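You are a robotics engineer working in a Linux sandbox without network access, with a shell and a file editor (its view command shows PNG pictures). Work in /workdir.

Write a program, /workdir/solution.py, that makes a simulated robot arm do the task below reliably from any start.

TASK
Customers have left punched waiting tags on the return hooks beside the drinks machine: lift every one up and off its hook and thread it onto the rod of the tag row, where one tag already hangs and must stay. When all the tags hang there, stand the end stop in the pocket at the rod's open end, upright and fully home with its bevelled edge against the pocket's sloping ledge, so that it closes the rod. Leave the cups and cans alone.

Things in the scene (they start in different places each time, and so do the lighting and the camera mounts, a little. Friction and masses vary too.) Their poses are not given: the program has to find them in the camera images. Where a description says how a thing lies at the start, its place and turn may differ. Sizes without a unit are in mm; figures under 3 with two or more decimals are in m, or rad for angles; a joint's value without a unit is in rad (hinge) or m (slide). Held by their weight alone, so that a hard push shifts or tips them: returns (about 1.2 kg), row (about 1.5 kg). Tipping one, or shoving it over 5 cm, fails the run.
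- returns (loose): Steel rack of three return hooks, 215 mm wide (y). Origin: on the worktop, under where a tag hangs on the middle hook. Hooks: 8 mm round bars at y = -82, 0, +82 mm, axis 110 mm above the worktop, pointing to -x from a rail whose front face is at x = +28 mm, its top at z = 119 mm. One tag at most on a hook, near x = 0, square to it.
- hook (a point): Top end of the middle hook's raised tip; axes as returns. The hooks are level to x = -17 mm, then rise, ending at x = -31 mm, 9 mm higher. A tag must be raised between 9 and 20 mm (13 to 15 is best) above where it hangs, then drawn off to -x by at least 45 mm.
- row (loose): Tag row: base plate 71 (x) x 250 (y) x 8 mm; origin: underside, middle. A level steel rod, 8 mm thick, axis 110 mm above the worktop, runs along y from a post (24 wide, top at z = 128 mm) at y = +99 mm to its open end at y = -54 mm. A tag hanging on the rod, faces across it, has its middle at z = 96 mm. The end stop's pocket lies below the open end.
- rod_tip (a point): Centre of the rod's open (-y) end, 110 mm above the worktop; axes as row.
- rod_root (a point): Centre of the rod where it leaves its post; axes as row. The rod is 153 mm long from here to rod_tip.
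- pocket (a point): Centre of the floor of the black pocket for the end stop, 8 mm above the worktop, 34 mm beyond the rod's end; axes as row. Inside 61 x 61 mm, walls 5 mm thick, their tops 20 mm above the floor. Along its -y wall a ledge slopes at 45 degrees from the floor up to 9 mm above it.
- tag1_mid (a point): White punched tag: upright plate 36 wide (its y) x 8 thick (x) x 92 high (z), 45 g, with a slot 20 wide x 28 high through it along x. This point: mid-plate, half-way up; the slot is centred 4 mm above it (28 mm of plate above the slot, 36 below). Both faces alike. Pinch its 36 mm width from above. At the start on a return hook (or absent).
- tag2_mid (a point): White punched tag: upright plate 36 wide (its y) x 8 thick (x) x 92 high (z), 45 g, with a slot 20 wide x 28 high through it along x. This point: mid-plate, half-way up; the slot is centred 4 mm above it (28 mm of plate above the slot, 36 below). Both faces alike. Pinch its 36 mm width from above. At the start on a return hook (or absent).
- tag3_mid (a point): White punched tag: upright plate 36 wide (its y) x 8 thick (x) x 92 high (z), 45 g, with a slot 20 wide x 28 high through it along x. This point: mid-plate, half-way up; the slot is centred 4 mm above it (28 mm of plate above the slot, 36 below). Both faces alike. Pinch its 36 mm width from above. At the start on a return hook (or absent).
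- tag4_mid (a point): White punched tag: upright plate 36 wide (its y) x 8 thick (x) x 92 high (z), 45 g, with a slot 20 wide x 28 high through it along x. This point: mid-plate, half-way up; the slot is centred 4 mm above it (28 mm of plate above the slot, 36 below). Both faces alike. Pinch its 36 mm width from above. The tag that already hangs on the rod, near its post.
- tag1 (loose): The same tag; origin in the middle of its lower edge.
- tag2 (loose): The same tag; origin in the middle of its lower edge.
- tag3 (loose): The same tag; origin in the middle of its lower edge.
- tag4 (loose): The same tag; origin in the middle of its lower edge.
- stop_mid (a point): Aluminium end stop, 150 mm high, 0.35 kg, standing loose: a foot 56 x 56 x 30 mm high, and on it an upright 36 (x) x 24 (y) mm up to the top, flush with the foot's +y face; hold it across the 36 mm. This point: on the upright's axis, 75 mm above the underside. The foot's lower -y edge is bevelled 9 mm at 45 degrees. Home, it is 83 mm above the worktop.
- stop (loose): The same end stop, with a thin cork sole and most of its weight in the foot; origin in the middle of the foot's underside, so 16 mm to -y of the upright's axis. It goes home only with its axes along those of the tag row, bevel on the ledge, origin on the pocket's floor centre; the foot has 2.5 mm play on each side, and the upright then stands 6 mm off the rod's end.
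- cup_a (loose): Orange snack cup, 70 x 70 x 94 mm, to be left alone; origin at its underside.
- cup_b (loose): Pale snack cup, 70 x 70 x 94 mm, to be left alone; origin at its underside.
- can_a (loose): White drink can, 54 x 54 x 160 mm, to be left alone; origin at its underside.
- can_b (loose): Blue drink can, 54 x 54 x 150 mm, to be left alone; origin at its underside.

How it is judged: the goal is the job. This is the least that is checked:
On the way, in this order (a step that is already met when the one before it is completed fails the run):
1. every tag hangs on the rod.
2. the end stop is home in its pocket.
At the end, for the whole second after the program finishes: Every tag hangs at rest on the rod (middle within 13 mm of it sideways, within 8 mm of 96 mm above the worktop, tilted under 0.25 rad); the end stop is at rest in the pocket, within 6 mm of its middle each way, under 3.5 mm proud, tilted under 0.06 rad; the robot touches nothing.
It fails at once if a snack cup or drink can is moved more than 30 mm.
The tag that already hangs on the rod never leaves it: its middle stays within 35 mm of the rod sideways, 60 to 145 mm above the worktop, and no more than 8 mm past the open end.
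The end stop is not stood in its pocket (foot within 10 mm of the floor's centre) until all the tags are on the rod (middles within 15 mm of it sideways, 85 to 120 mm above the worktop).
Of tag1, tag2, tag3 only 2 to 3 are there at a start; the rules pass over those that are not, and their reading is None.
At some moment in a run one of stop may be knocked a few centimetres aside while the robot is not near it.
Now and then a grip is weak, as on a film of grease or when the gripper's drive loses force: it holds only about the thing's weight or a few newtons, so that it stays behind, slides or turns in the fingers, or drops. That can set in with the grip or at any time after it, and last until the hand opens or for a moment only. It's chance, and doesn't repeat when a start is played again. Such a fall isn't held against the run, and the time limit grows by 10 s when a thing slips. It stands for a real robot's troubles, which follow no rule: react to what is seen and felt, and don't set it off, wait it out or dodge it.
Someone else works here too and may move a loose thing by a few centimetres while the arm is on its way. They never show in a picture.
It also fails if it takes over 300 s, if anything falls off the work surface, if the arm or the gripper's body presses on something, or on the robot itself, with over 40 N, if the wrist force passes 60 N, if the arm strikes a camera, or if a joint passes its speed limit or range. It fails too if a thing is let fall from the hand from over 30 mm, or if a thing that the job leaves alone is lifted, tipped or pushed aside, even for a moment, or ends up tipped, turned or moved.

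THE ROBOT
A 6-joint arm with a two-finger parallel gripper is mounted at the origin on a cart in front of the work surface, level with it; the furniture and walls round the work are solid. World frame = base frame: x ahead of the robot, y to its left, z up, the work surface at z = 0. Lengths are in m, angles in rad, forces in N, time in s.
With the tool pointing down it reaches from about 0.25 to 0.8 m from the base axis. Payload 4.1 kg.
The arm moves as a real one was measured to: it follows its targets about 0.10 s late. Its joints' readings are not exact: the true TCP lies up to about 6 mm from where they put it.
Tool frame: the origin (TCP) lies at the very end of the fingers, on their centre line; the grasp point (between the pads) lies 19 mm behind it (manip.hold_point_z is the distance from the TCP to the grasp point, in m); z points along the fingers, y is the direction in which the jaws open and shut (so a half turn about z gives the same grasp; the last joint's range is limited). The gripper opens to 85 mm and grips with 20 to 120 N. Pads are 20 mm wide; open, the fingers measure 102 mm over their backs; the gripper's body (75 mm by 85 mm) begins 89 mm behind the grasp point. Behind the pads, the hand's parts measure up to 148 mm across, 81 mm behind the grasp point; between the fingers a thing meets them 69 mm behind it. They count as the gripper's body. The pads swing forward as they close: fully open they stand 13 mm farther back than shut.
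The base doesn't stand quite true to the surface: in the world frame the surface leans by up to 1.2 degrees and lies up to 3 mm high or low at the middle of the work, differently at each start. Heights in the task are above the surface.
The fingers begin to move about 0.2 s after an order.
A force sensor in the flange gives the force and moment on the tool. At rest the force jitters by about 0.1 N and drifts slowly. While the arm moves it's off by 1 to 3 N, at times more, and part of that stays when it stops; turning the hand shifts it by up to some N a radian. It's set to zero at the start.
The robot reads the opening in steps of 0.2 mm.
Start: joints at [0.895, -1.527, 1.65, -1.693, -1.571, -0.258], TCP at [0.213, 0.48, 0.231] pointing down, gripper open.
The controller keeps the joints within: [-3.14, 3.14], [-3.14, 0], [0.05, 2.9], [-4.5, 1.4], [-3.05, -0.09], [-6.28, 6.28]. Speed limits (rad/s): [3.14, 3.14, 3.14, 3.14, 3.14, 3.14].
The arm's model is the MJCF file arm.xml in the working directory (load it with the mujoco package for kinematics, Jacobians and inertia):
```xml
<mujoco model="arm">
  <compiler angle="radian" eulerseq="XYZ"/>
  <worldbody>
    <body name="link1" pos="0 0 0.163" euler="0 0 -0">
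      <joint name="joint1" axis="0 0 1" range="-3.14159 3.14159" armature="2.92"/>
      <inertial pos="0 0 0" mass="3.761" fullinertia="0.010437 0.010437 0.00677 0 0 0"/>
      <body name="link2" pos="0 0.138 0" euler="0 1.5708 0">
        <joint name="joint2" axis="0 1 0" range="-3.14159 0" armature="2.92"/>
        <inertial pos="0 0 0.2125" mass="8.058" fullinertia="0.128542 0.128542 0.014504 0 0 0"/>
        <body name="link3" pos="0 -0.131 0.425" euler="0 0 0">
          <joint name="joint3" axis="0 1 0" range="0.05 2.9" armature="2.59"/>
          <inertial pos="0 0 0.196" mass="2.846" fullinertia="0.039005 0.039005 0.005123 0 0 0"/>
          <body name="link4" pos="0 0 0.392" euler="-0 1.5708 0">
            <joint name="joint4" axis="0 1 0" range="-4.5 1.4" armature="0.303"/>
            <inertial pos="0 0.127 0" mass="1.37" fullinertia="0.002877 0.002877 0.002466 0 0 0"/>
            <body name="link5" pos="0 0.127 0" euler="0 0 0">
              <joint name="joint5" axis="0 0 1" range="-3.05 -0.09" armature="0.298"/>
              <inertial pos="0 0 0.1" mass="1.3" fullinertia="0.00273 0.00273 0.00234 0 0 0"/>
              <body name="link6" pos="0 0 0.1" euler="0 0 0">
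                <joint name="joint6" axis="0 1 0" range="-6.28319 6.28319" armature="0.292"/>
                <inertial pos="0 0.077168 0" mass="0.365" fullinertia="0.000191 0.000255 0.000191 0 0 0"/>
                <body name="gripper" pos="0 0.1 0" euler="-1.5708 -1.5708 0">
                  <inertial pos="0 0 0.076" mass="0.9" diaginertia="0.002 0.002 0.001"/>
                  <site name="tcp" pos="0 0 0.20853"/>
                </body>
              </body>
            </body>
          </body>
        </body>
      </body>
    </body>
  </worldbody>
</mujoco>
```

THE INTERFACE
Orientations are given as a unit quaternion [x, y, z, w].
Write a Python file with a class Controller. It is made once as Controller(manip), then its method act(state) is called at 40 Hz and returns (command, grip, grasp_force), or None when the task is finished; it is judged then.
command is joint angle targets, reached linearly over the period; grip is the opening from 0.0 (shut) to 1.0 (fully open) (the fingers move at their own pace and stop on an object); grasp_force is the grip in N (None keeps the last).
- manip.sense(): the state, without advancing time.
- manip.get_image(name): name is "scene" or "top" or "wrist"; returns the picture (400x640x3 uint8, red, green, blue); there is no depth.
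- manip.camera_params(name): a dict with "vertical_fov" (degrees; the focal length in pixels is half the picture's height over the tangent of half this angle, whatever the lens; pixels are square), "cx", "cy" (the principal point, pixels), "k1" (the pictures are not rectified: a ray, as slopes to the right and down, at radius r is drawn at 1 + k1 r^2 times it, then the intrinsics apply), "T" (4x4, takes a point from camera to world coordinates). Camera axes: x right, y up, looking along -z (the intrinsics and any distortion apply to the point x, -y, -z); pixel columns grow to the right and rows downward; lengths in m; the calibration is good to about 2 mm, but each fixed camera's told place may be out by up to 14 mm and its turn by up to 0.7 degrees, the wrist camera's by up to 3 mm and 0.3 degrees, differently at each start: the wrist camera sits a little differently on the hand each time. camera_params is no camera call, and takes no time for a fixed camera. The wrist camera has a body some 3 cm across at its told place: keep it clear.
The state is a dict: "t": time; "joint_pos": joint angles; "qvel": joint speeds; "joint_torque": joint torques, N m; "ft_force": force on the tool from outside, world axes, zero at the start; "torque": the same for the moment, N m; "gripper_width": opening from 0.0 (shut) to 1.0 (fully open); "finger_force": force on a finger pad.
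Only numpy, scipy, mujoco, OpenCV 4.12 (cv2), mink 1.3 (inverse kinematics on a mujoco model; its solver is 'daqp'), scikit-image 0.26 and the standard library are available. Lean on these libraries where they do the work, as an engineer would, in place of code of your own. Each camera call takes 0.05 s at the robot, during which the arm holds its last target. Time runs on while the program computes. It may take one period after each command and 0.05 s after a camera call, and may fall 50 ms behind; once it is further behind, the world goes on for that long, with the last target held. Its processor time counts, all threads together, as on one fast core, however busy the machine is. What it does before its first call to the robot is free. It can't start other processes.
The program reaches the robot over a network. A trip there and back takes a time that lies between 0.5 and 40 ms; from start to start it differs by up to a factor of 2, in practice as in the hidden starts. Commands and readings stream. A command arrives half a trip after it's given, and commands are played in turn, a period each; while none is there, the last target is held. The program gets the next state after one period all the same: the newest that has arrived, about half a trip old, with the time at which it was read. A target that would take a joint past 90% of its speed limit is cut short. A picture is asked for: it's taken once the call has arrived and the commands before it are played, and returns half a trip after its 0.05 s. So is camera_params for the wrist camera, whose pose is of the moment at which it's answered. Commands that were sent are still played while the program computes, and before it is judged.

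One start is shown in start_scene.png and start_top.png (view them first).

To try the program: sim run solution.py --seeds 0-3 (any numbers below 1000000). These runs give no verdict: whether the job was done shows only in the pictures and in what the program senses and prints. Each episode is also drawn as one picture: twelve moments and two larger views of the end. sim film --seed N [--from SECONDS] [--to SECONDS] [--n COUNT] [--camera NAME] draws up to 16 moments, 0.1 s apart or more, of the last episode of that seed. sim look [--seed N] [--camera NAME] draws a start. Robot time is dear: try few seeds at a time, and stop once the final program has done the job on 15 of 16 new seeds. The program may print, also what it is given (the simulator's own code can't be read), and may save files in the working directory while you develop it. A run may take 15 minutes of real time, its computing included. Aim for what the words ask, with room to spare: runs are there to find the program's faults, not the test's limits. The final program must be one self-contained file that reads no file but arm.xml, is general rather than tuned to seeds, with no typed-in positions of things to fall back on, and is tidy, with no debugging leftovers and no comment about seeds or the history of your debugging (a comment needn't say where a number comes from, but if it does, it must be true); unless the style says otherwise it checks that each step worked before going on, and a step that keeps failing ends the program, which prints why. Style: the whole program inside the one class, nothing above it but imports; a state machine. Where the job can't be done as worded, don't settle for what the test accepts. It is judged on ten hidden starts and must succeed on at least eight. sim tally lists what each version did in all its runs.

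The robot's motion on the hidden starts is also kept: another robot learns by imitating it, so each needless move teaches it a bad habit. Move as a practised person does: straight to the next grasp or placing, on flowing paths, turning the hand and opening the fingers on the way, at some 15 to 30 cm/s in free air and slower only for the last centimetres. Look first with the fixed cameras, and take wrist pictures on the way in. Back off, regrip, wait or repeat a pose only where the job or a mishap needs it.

```bash
cd /workdir; ls -la; cat arm.xml | head -5; sim --help; nproc; python3 -V
```

View /workdir/start_scene.png

View /workdir/start_top.png

```text
total 904
drwxr-xr-x  3 agent agent   4096 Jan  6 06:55 .
drwxr-xr-x 23 root  root    4096 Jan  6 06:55 ..
-rw-r--r--  1 agent agent   1909 Jan  1  1970 arm.xml
drwxr-xr-x  2 agent agent   4096 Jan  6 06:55 pics
-rw-r--r--  1 agent agent 453286 Jan  1  1970 start_scene.png
-rw-r--r--  1 agent agent 451402 Jan  1  1970 start_top.png
<mujoco model="arm">
  <compiler angle="radian" eulerseq="XYZ"/>
  <worldbody>
    <body name="link1" pos="0 0 0.163" euler="0 0 -0">
      <joint name="joint1" axis="0 0 1" range="-3.14159 3.14159" armature="2.92"/>
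usage: sim [-h] {run,look,film,tally} ...

positional arguments:
  {run,look,film,tally}

options:
  -h, --help            show this help message and exit
4
Python 3.13.15
```

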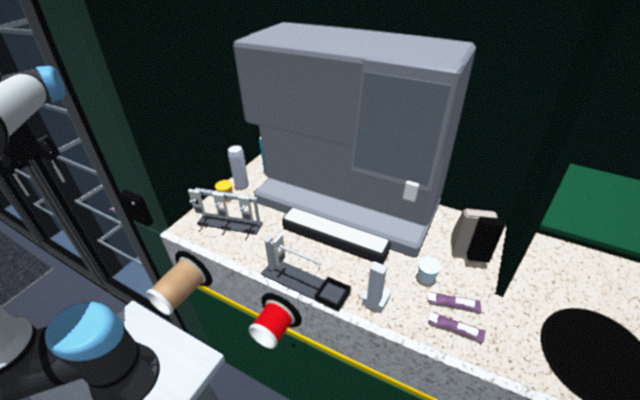

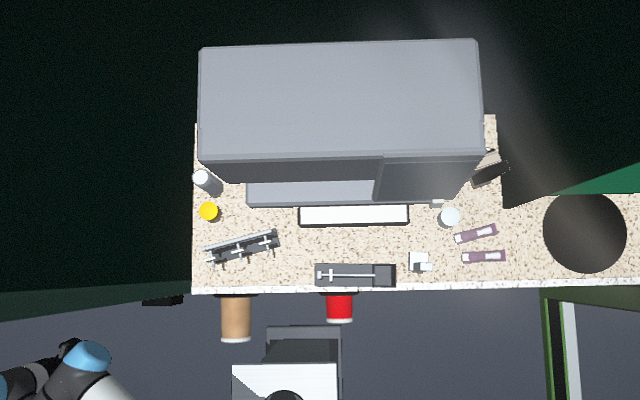

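```bash
cd /workdir; for c in run look film tally; do sim $c --help; done; ls pics; which sim; python3 -c "import mujoco,cv2,scipy,mink;print(mujoco.__version__,cv2.__version__,scipy.__version__)"; pip list 2>/dev/null
```

```text
usage: sim run [-h] [--seeds SEEDS] [--film] program

positional arguments:
  program

options:
  -h, --help     show this help message and exit
  --seeds SEEDS
  --film
usage: sim look [-h] [--seed SEED] [--camera CAMERA]

options:
  -h, --help       show this help message and exit
  --seed SEED
  --camera CAMERA
usage: sim film [-h] [--seed SEED] [--from START] [--to STOP] [--n N]
                [--camera CAMERA]

options:
  -h, --help       show this help message and exit
  --seed SEED
  --from START
  --to STOP
  --n N
  --camera CAMERA
usage: sim tally [-h] [program]

positional arguments:
  program

options:
  -h, --help  show this help message and exit
/bin/sim
3.10.0 4.12.0 1.16.1
```

```bash
cd /workdir; mkdir -p data; cat > probe0.py <<'E'
import numpy as np, pickle, os, time
class Controller:
    def __init__(s, manip):
        s.m=manip
        d={}
        for c in ['scene','top','wrist']:
            d[c]=(manip.get_image(c), manip.camera_params(c))
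        d['state']=manip.sense()
        print(d['state'], manip.hold_point_z, [a for a in dir(manip) if not a.startswith('_')])
        for c in ['scene','top','wrist']: print(c,d[c][1])
        n=len([f for f in os.listdir('/workdir/data') if f.startswith('p0_')])
        pickle.dump(d,open('/workdir/data/p0_%d_%d.pkl'%(n,os.getpid()),'wb'))
    def act(s,st): return None
E
time sim run probe0.py --seeds 0-1; ls data pics
```

```text
seed 0: ran (1.58 s)
  peaks (forces smoothed over 0.04 s; joint_speed as a share of its limit): {'wrist_N': 0.02, 'joint_speed': 0.0}
  printed:
    {'t': 0.2667, 'joint_pos': array([ 0.894924, -1.527096,  1.649628, -1.6932  , -1.5708  , -0.258096]), 'qvel': array([ 4.09090435e-04,  2.59594495e-05,  1.48668784e-03, -3.81789998e-04,
            1.12907531e-03,  5.37368789e-04]), 'joint_torque': array([-6.69545346e-02, -2.56093527e+01, -2.29017862e+01, -2.49662023e+00,
            8.14159087e-04,  1.24616537e-03]), 'ft_force': array([-0.01789854, -0.13431171, -0.04185943]), 'torque': array([-0.00302224, -0.00166413,  0.00246874]), 'finger_force': 0.0, 'gripper_width': 1.0008196721311475} 0.0188 ['IKError', 'camera_params', 'get_image', 'hold_point_z', 'sense']
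    scene {'vertical_fov': 59.89631184235161, 'cx': 321.2930495066337, 'cy': 199.84009956175467, 'k1': -0.07140421380200267, 'T': array([[ 0.48530908,  0.57305883, -0.66036253, -0.07015711],
           [-0.8733265 ,  0.28130752, -0.39770203, -0.57971801],
           [-0.04214171,  0.7697205 ,  0.63698856,  0.74878878],
           [ 0.        ,  0.        ,  0.        ,  1.        ]])}
    top {'vertical_fov': 48.317434799514785, 'cx': 324.8869473320998, 'cy': 205.46457659991162, 'k1': -0.03524202489490652, 'T': array([[-0.00304534,  0.99212443, -0.12521919,  0.46829006],
           [-0.99994778, -0.00424275, -0.00929694, -0.15325652],
           [-0.00975499,  0.12518434,  0.99208554,  1.40731482],
           [ 0.        ,  0.        ,  0.        ,  1.        ]])}
    wrist {'vertical_fov': 56.050383719526465, 'cx': 315.8209171485917, 'cy': 200.70550589445207, 'k1': -0.02388518560433616, 'T': array([[ 9.14260504e-01,  3.90043301e-01,  1.09516914e-01,
             2.29146905e-01],
           [-4.05126606e-01,  8.79950447e-01,  2.48112158e-01,
             5.62674267e-01],
           [ 4.05027900e-04, -2.71207362e-01,  9.62520858e-01,
             4.19496494e-01],
           [ 0.00000000e+00,  0.00000000e+00,  0.00000000e+00,
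             1.00000000e+00]])}
seed 1: ran (1.57 s)
  peaks (forces smoothed over 0.04 s; joint_speed as a share of its limit): {'wrist_N': 0.02, 'joint_speed': 0.0}
  printed:
    {'t': 0.2583, 'joint_pos': array([ 0.894912, -1.52712 ,  1.649616, -1.6932  , -1.570788, -0.258072]), 'qvel': array([ 0.00055902,  0.00083919, -0.00065534, -0.00070506,  0.00023044,
            0.00056256]), 'joint_torque': array([-5.07879485e-01, -2.48089895e+01, -2.29839936e+01, -2.52794412e+00,
           -1.59979778e-02, -7.34799511e-03]), 'ft_force': array([-0.14186533,  0.10562945, -0.06406679]), 'torque': array([ 0.00335514, -0.00016427,  0.00054079]), 'finger_force': 0.0, 'gripper_width': 1.0008196721311475} 0.0188 ['IKError', 'camera_params', 'get_image', 'hold_point_z', 'sense']
    scene {'vertical_fov': 59.89631184235161, 'cx': 321.2930495066337, 'cy': 199.84009956175467, 'k1': -0.07140421380200267, 'T': array([[ 0.50244824,  0.56107983, -0.65782611, -0.03834635],
           [-0.8644992 ,  0.3139889 , -0.39249471, -0.549815  ],
           [-0.01367077,  0.76589842,  0.64281624,  0.75683892],
           [ 0.        ,  0.        ,  0.        ,  1.        ]])}
    top {'vertical_fov': 48.317434799514785, 'cx': 324.8869473320998, 'cy': 205.46457659991162, 'k1': -0.03524202489490652, 'T': array([[-1.89295560e-02,  9.96172113e-01, -8.53392864e-02,
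             4.80780786e-01],
           [-9.99820454e-01, -1.87874568e-02,  2.46799254e-03,
            -1.43734678e-01],
           [ 8.55237180e-04,  8.53706821e-02,  9.96348892e-01,
             1.39597937e+00],
           [ 0.00000000e+00,  0.00000000e+00,  0.00000000e+00,
             1.00000000e+00]])}
    wrist {'vertical_fov': 56.050383719526465, 'cx': 315.8209171485917, 'cy': 200.70550589445207, 'k1': -0.02388518560433616, 'T': array([[ 9.14260393e-01,  3.90043550e-01,  1.09516952e-01,
             2.29146496e-01],
           [-4.05126856e-01,  8.79950316e-01,  2.48112217e-01,
             5.62674454e-01],
           [ 4.05093081e-04, -2.71207432e-01,  9.62520839e-01,
             4.19496229e-01],
           [ 0.00000000e+00,  0.00000000e+00,  0.00000000e+00,
             1.00000000e+00]])}
2 run
data:
p0_0_921.pkl
p0_1_922.pkl

pics:

real	0m6.869s
user	0m0.023s
sys	0m0.004s
```

```bash
cd /workdir; sim look --seed 2; sim look --seed 2 --camera wrist; sim look --seed 2 --camera top; ls -la pics; sim tally
```

```text
picture: /workdir/pics/look_1.png
picture: /workdir/pics/look_2.png
picture: /workdir/pics/look_3.png
total 1264
drwxr-xr-x 2 agent agent   4096 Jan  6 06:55 .
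drwxr-xr-x 4 agent agent   4096 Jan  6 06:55 ..
-rw-r--r-- 1 agent agent 456713 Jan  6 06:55 look_1.png
-rw-r--r-- 1 agent agent 351942 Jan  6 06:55 look_2.png
-rw-r--r-- 1 agent agent 471534 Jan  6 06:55 look_3.png
version 1, probe0.py: 2 runs, on seeds 0-1; peak wrist force 0 N, highest fall 0 mm, largest shift of a thing to be left alone 0 mm
The program as it stands hasn't run.
```

```bash
cd /workdir; for s in 3 4 5 6 7 8 9 10; do sim look --seed $s --camera top; sim look --seed $s --camera scene; done >/dev/null; python3 -c "
import cv2,numpy as np
T=[cv2.resize(cv2.imread(f'pics/look_{i}.png')[150:320,170:530],None,fx=2.5,fy=2.5,interpolation=cv2.INTER_CUBIC) for i in range(4,20,2)]
cv2.imwrite('m_top.png',np.vstack([np.hstack(T[i:i+2]) for i in range(0,8,2)]))
T=[cv2.resize(cv2.imread(f'pics/look_{i}.png')[130:340,140:500],None,fx=2.5,fy=2.5,interpolation=cv2.INTER_CUBIC) for i in range(5,20,2)]
cv2.imwrite('m_scene.png',np.vstack([np.hstack(T[i:i+2]) for i in range(0,8,2)]))
"
```

View /workdir/m_top.png

View /workdir/m_scene.png

View /workdir/pics/look_2.png

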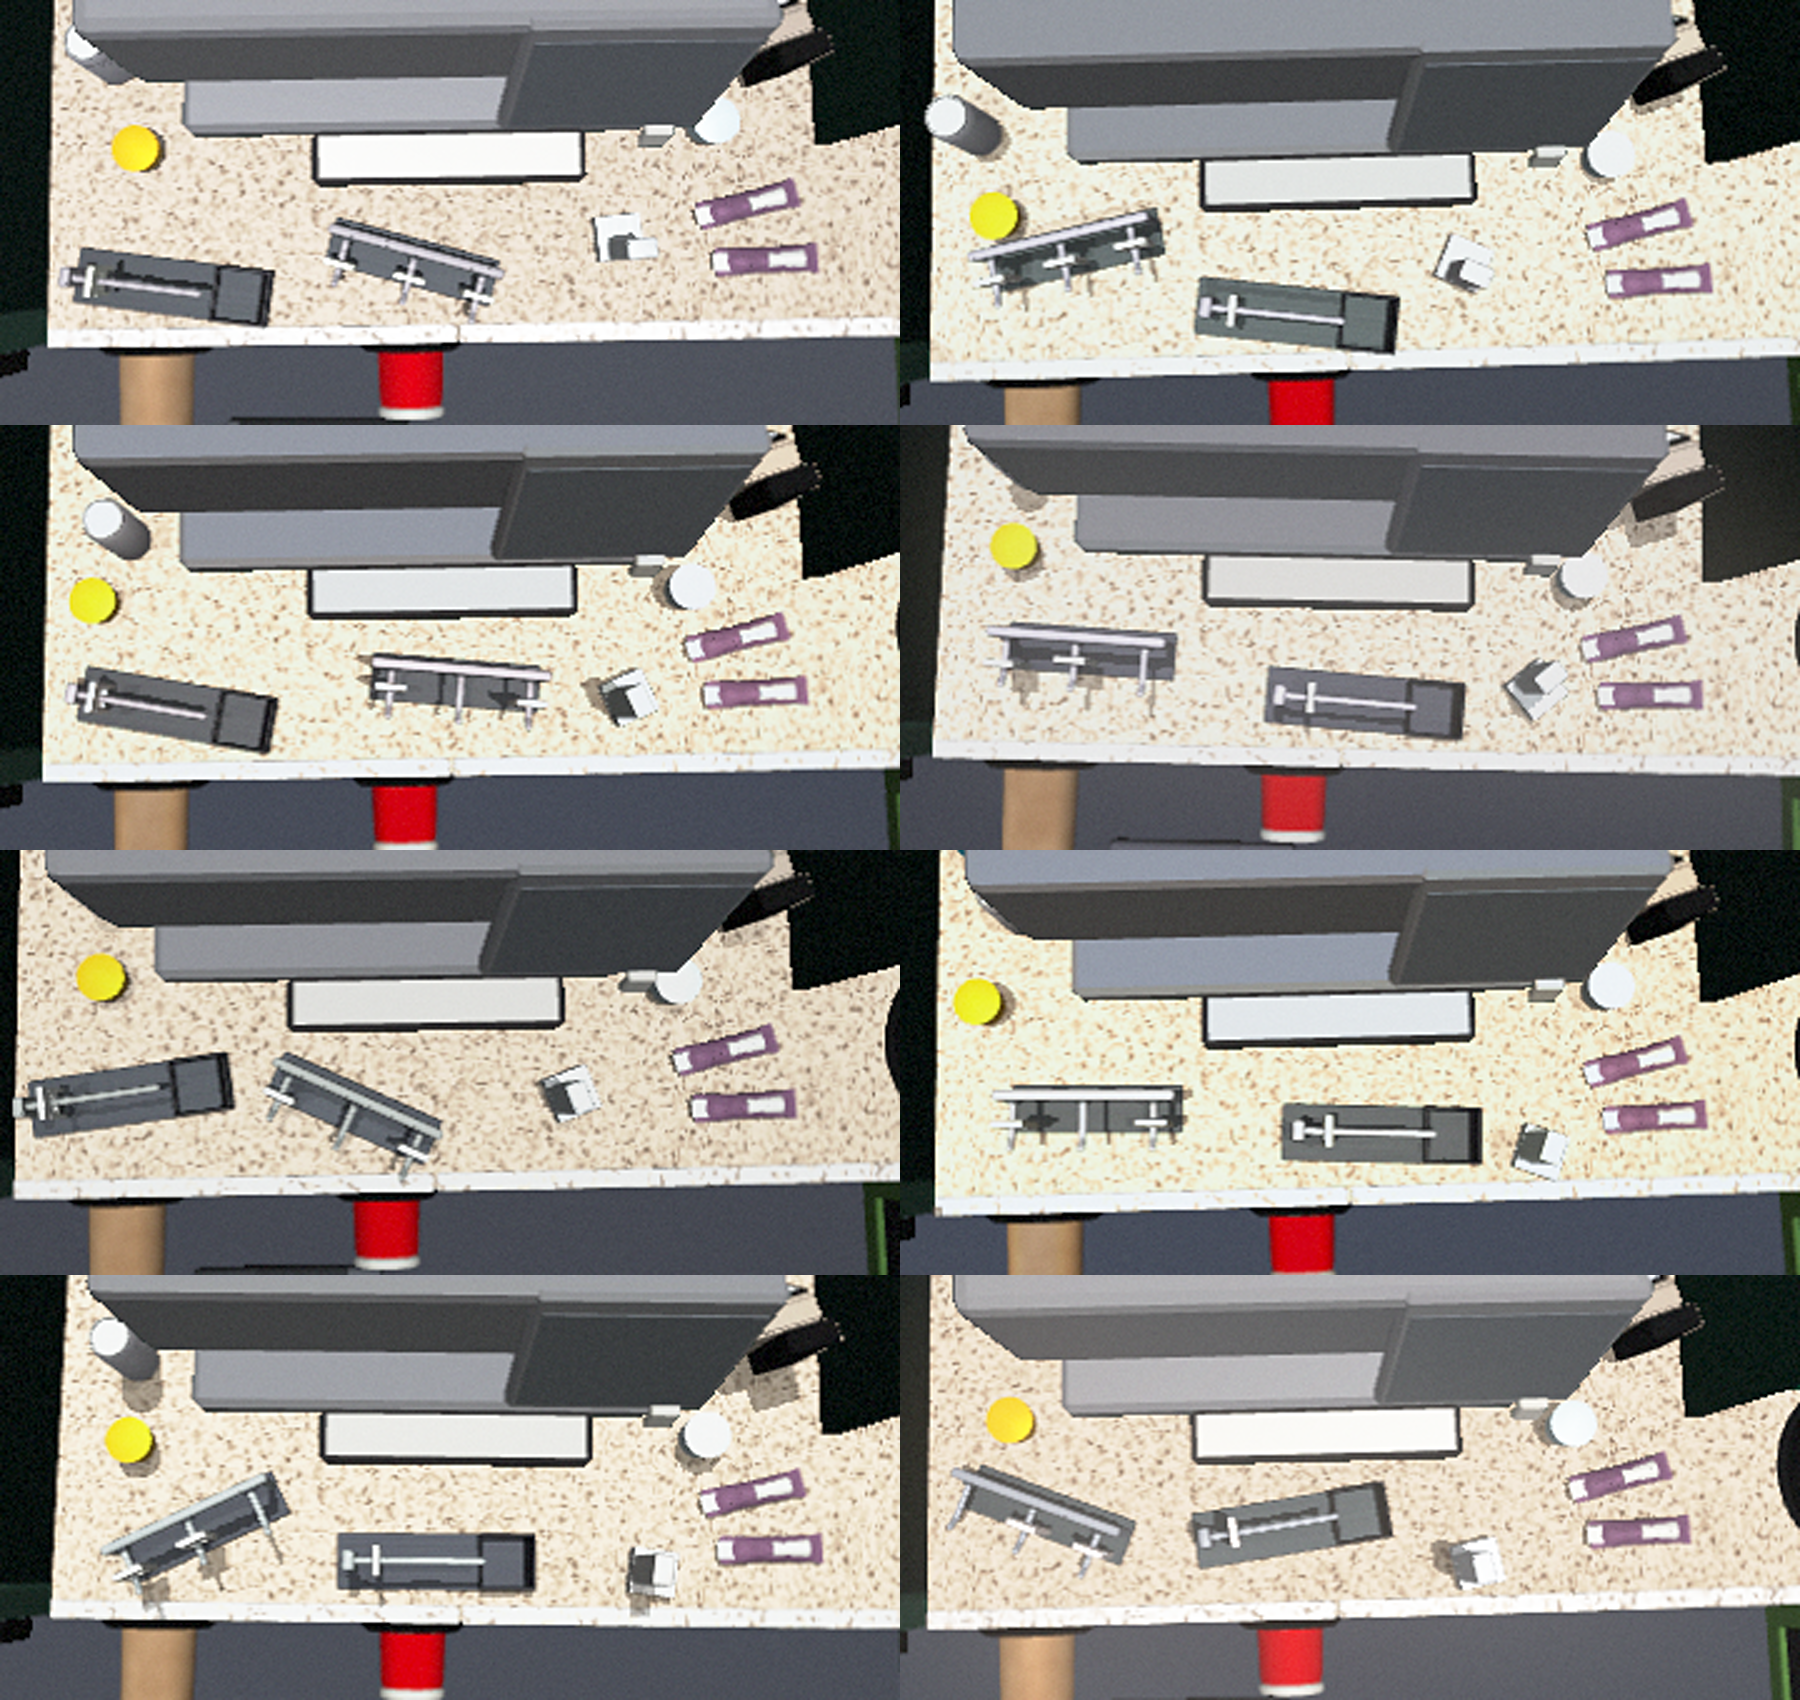

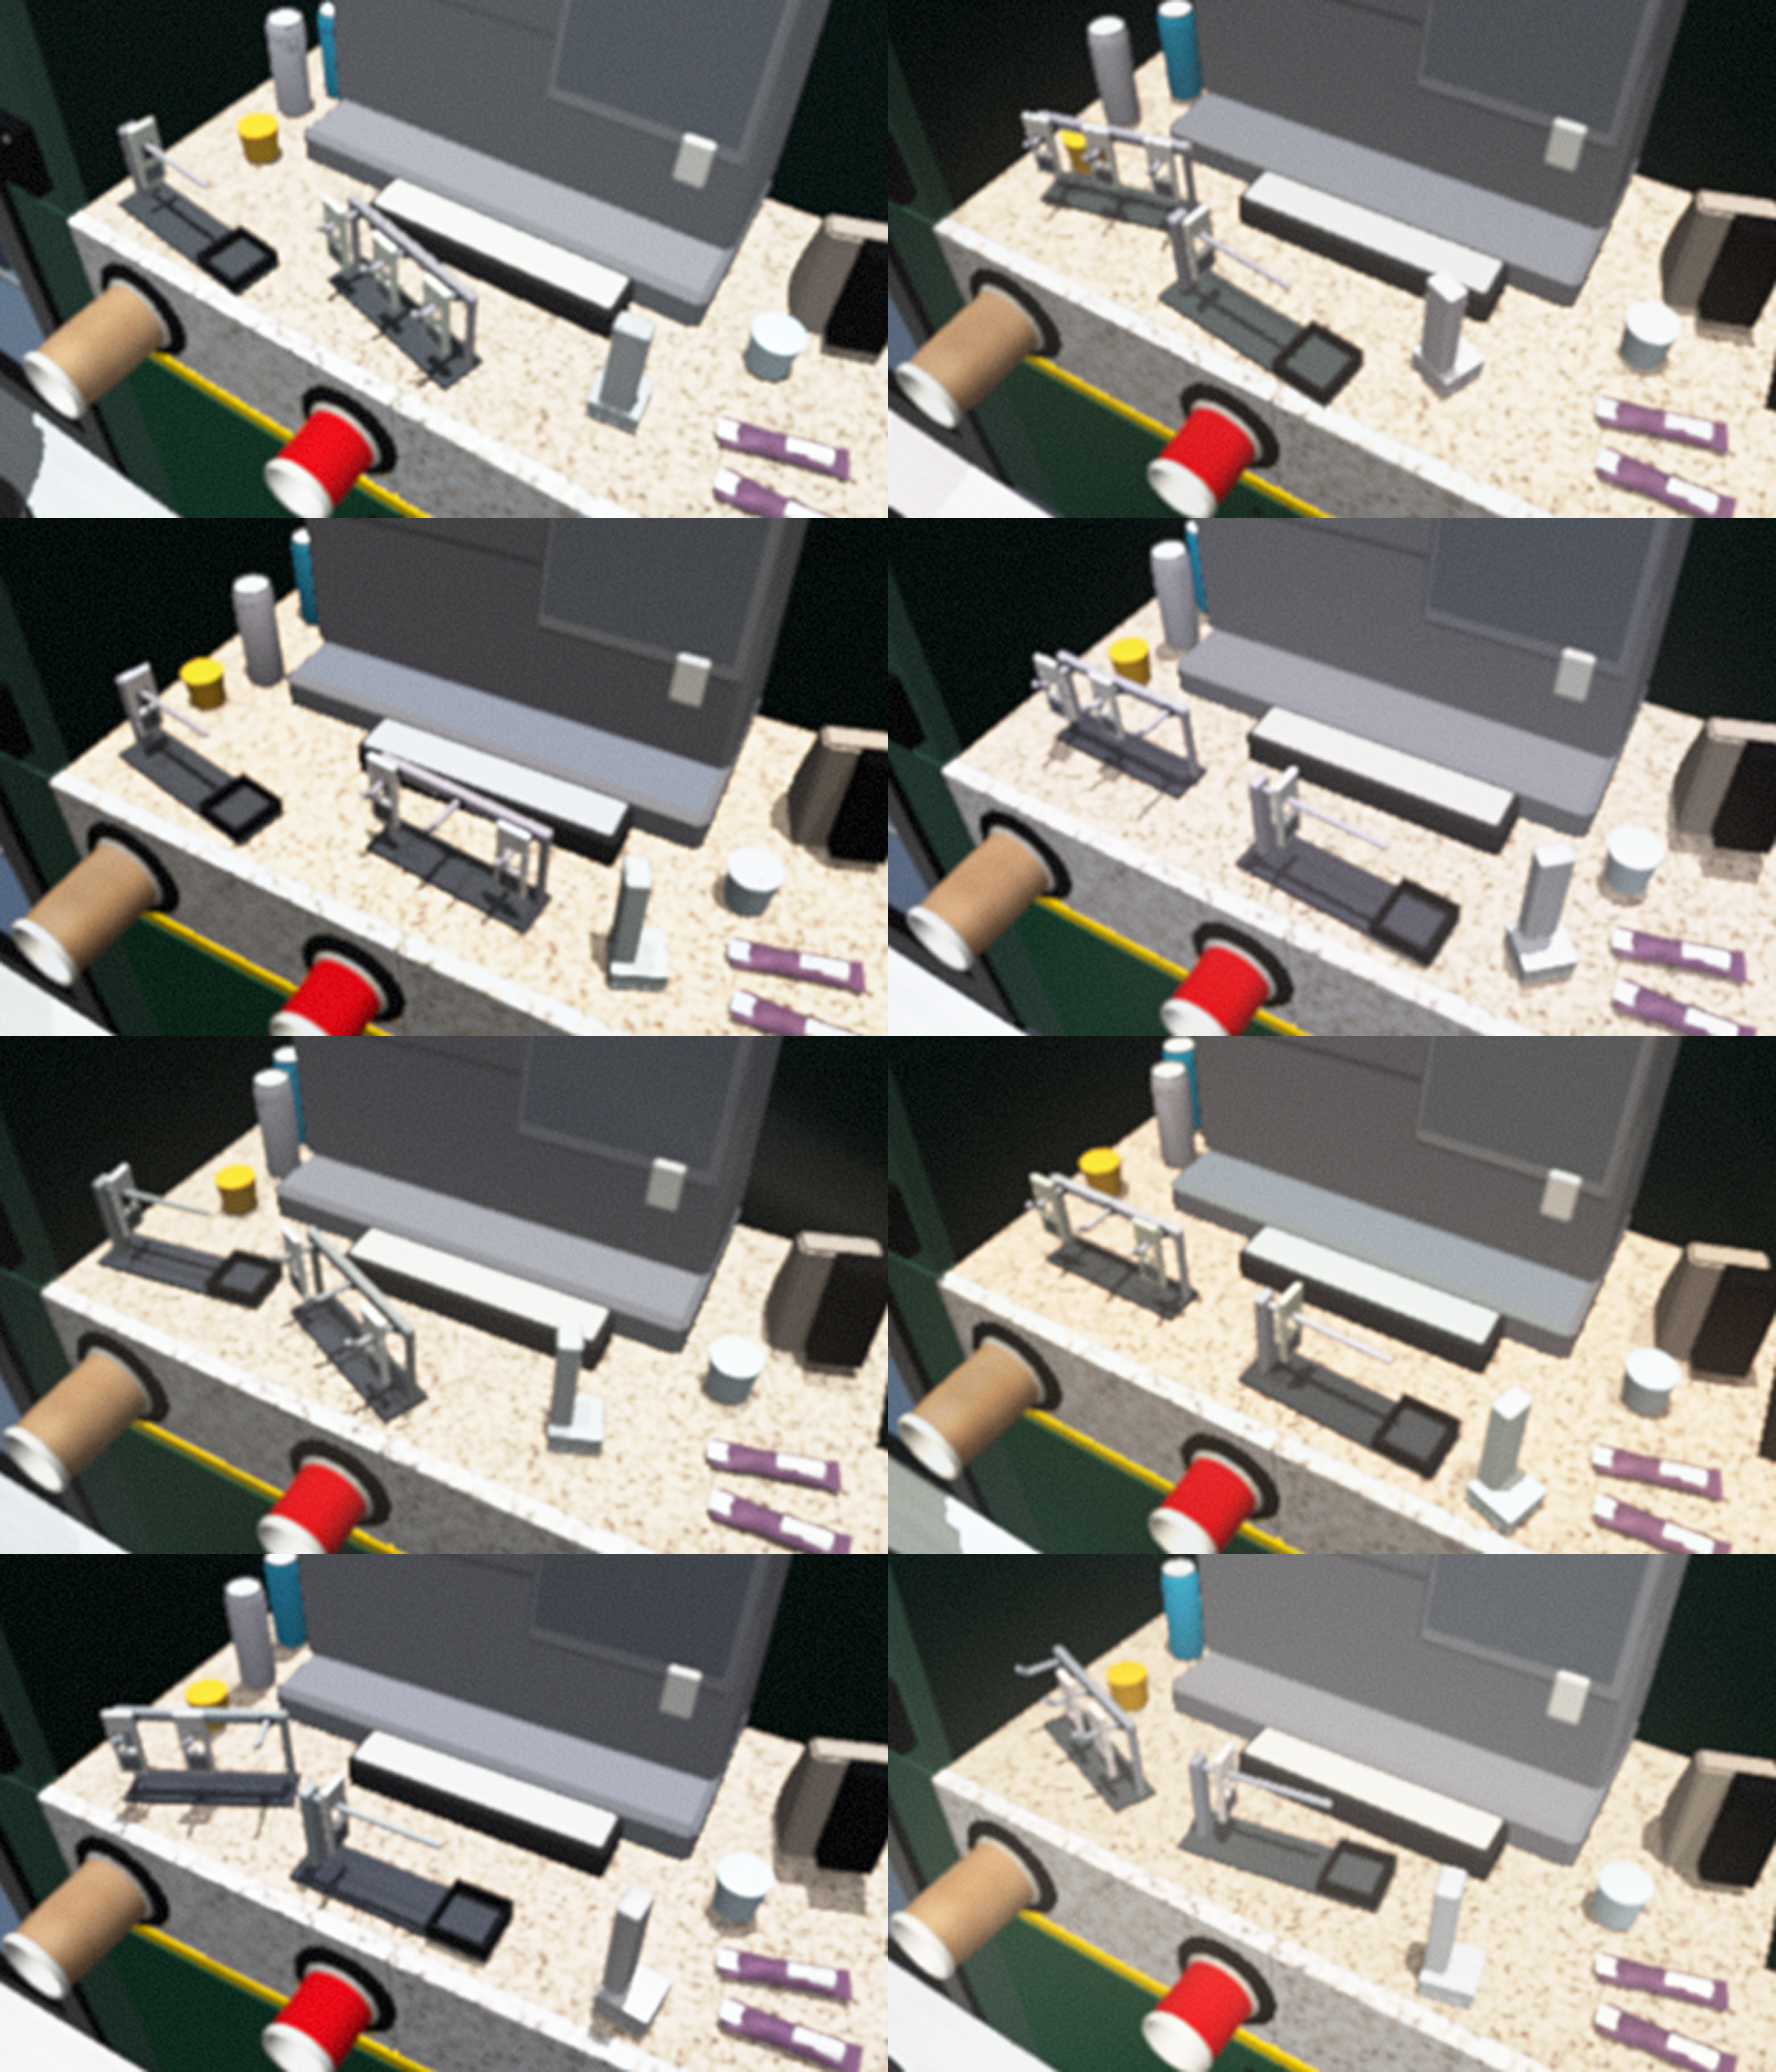

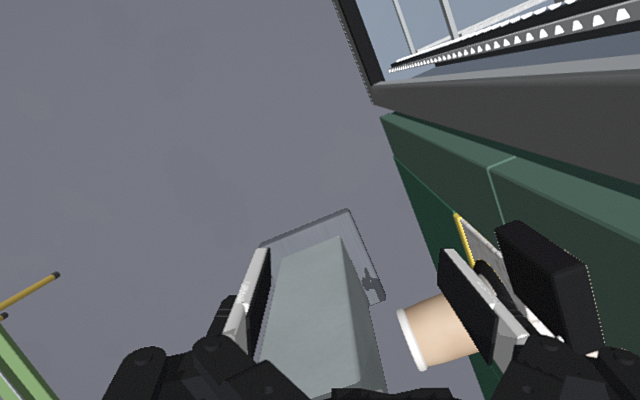

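```bash
cd /workdir; cat > lib0.py <<'E'
import numpy as np, pickle, glob, cv2, mujoco
np.set_printoptions(precision=4,suppress=True,linewidth=160)
M=mujoco.MjModel.from_xml_path('/workdir/arm.xml'); D=mujoco.MjData(M)
def fk(q):
    D.qpos[:]=q; mujoco.mj_kinematics(M,D); T=np.eye(4); T[:3,:3]=D.site_xmat[0].reshape(3,3); T[:3,3]=D.site_xpos[0]; return T
def ray(c,uv):
    f=200/np.tan(np.radians(c['vertical_fov'])/2)
    d=(np.array(uv,float)-[c['cx'],c['cy']])/f; p=d.copy()
    for _ in range(10): p=d/(1+c['k1']*(p@p))
    return c['T'][:3,3], c['T'][:3,:3]@np.array([p[0],-p[1],-1])
def onz(c,uv,z):
    o,d=ray(c,uv); return o+d*(z-o[2])/d[2]
def proj(c,P):
    f=200/np.tan(np.radians(c['vertical_fov'])/2)
    p=(np.atleast_2d(P)-c['T'][:3,3])@c['T'][:3,:3]
    s=np.stack([p[:,0],-p[:,1]],1)/-p[:,2:]
    return s*(1+c['k1']*(s**2).sum(1,keepdims=True))*f+[c['cx'],c['cy']]
def tri(obs):
    A=np.zeros((3,3));b=np.zeros(3)
    for c,uv in obs:
        o,d=ray(c,uv); d=d/np.linalg.norm(d); P=np.eye(3)-np.outer(d,d); A+=P;b+=P@o
    return np.linalg.solve(A,b)
E
python3 -c "
from lib0 import *
for f in sorted(glob.glob('data/p0*')):
    d=pickle.load(open(f,'rb')); T=fk(d['state']['joint_pos']); print(T); print(np.linalg.inv(T)@d['wrist'][1]['T'])
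d=pickle.load(open(sorted(glob.glob('data/p0*'))[0],'rb'))
cv2.imwrite('a.png',np.vstack([cv2.resize(d[c][0][:,:,::-1],None,fx=2.5,fy=2.5,interpolation=cv2.INTER_CUBIC) for c in ['scene','top']]))
"
```

View /workdir/a.png

```text
[[ 0.4058  0.914  -0.0001  0.213 ]
 [ 0.914  -0.4058 -0.0001  0.4798]
 [-0.0001 -0.     -1.      0.2312]
 [ 0.      0.      0.      1.    ]]
[[ 0.0007  0.9625  0.2711  0.0823]
 [ 1.     -0.0005 -0.0006 -0.0189]
 [-0.0004  0.2711 -0.9625 -0.1883]
 [ 0.      0.      0.      1.    ]]
[[ 0.4057  0.914  -0.0001  0.213 ]
 [ 0.914  -0.4057 -0.0001  0.4798]
 [-0.0001 -0.     -1.      0.2311]
 [ 0.      0.      0.      1.    ]]
[[ 0.0007  0.9626  0.2711  0.0823]
 [ 1.     -0.0005 -0.0006 -0.0189]
 [-0.0004  0.2711 -0.9626 -0.1884]
 [ 0.      0.      0.      1.    ]]
```

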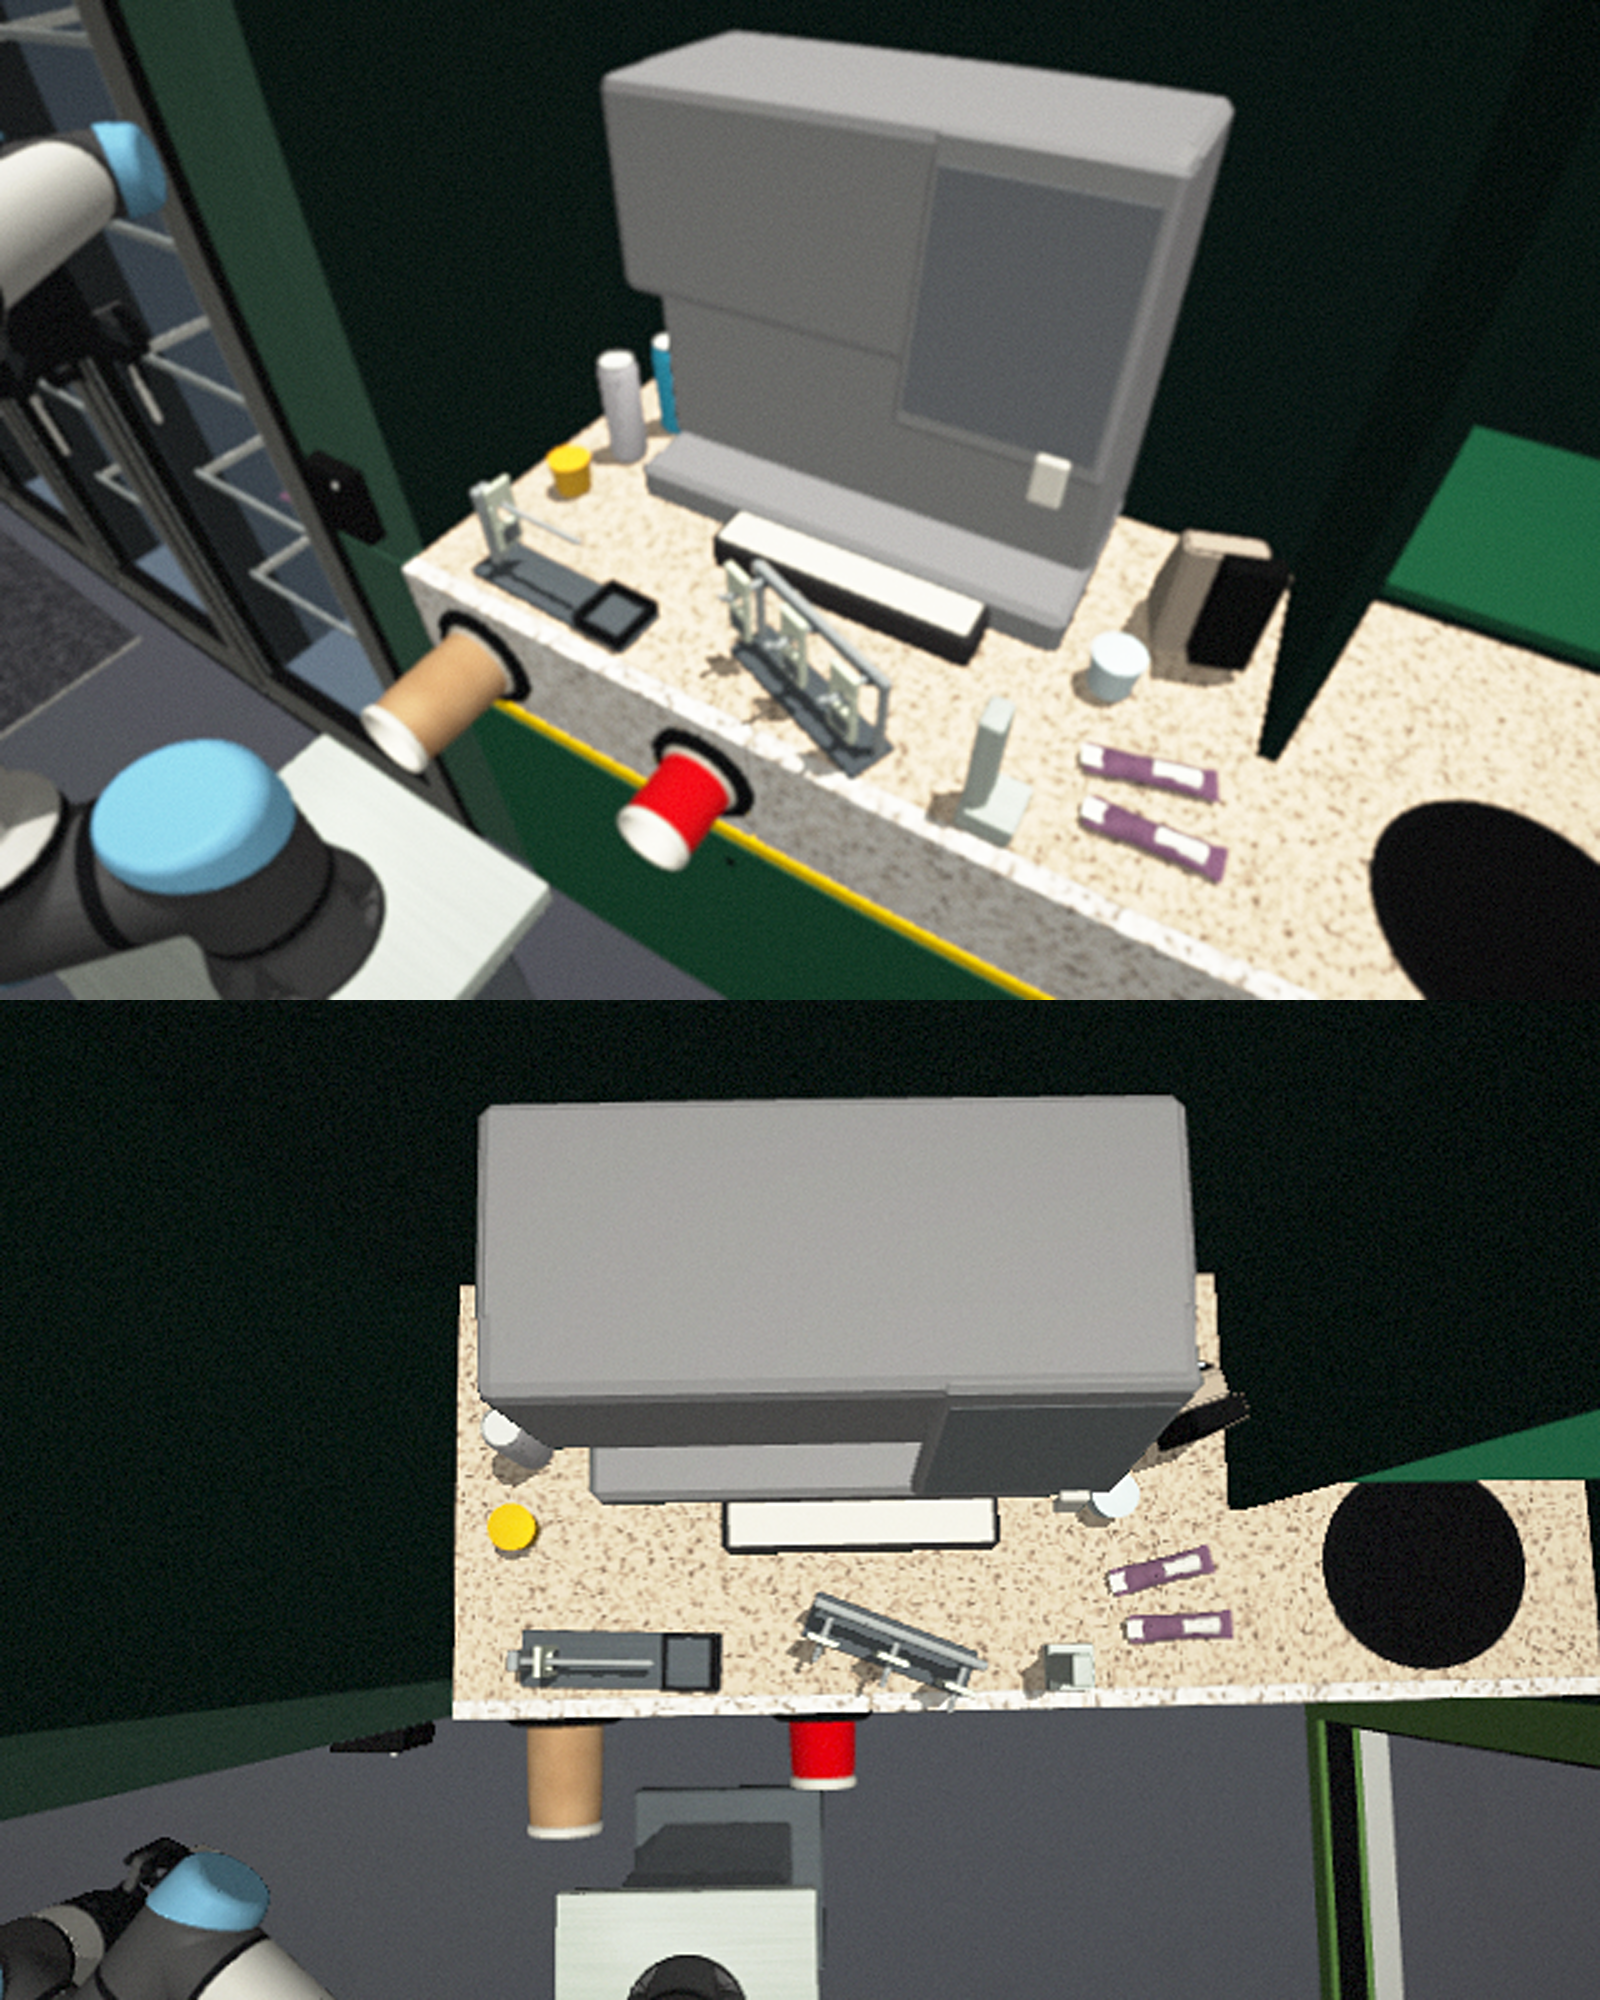

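```bash
cd /workdir; python3 -c "
from lib0 import *
d=pickle.load(open(sorted(glob.glob('data/p0*'))[0],'rb'))
S,T=d['scene'][1],d['top'][1]
s=lambda u,v:(S,((u+.5)/2.5-.5,(v+.5)/2.5-.5)); t=lambda u,v:(T,((u+.5)/2.5-.5,(v-1000+.5)/2.5-.5))
print('counter corner',tri([s(405,568),t(453,1718)]), onz(*t(453,1718),0))
print('counter back left',onz(*t(461,1286),0))
print('machine top FL',tri([s(604,80),t(482,1392)]))
print('machine top FR',tri([s(1190,175),t(1198,1385)]))
print('machine low FL',tri([s(630,285),t(530,1447)]))
print('panel low L',tri([s(898,420),t(915,1492)]))
print('tray',tri([s(718,540),t(726,1550)]),tri([s(970,638),t(996,1548)]))
print('wall R',onz(*t(1232,1508),0))
print('row',onz(*t(620,1660),0),'ret',onz(*t(890,1650),0),'stop',onz(*t(1065,1665),0.03))
print('cup',onz(*t(512,1527),0.06),onz(*t(1115,1497),0.06), 'bars',onz(*t(1125,1628),0.01),onz(*t(1110,1582),0.01))
print('handle',tri([s(335,486),t(394,1752)]))
"
```

```text
counter corner [0.3642 0.2961 0.0022] [0.3548 0.3051 0.    ]
counter back left [0.9036 0.2997 0.    ]
machine top FL [0.662  0.1061 0.5325]
machine top FR [ 0.6555 -0.4646  0.529 ]
machine low FL [0.6578 0.1191 0.303 ]
panel low L [ 0.6041 -0.2613  0.2691]
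tray [ 0.5635 -0.0523  0.0482] [ 0.5565 -0.3784  0.0612]
wall R [ 0.5985 -0.677   0.    ]
row [0.423  0.0964 0.    ] ret [ 0.4292 -0.2399  0.    ] stop [ 0.4078 -0.4508  0.03  ]
cup [0.5868 0.2157 0.06  ] [ 0.6094 -0.5122  0.06  ] bars [ 0.4507 -0.5317  0.01  ] [ 0.5081 -0.5153  0.01  ]
handle [0.3388 0.318  0.1462]
```

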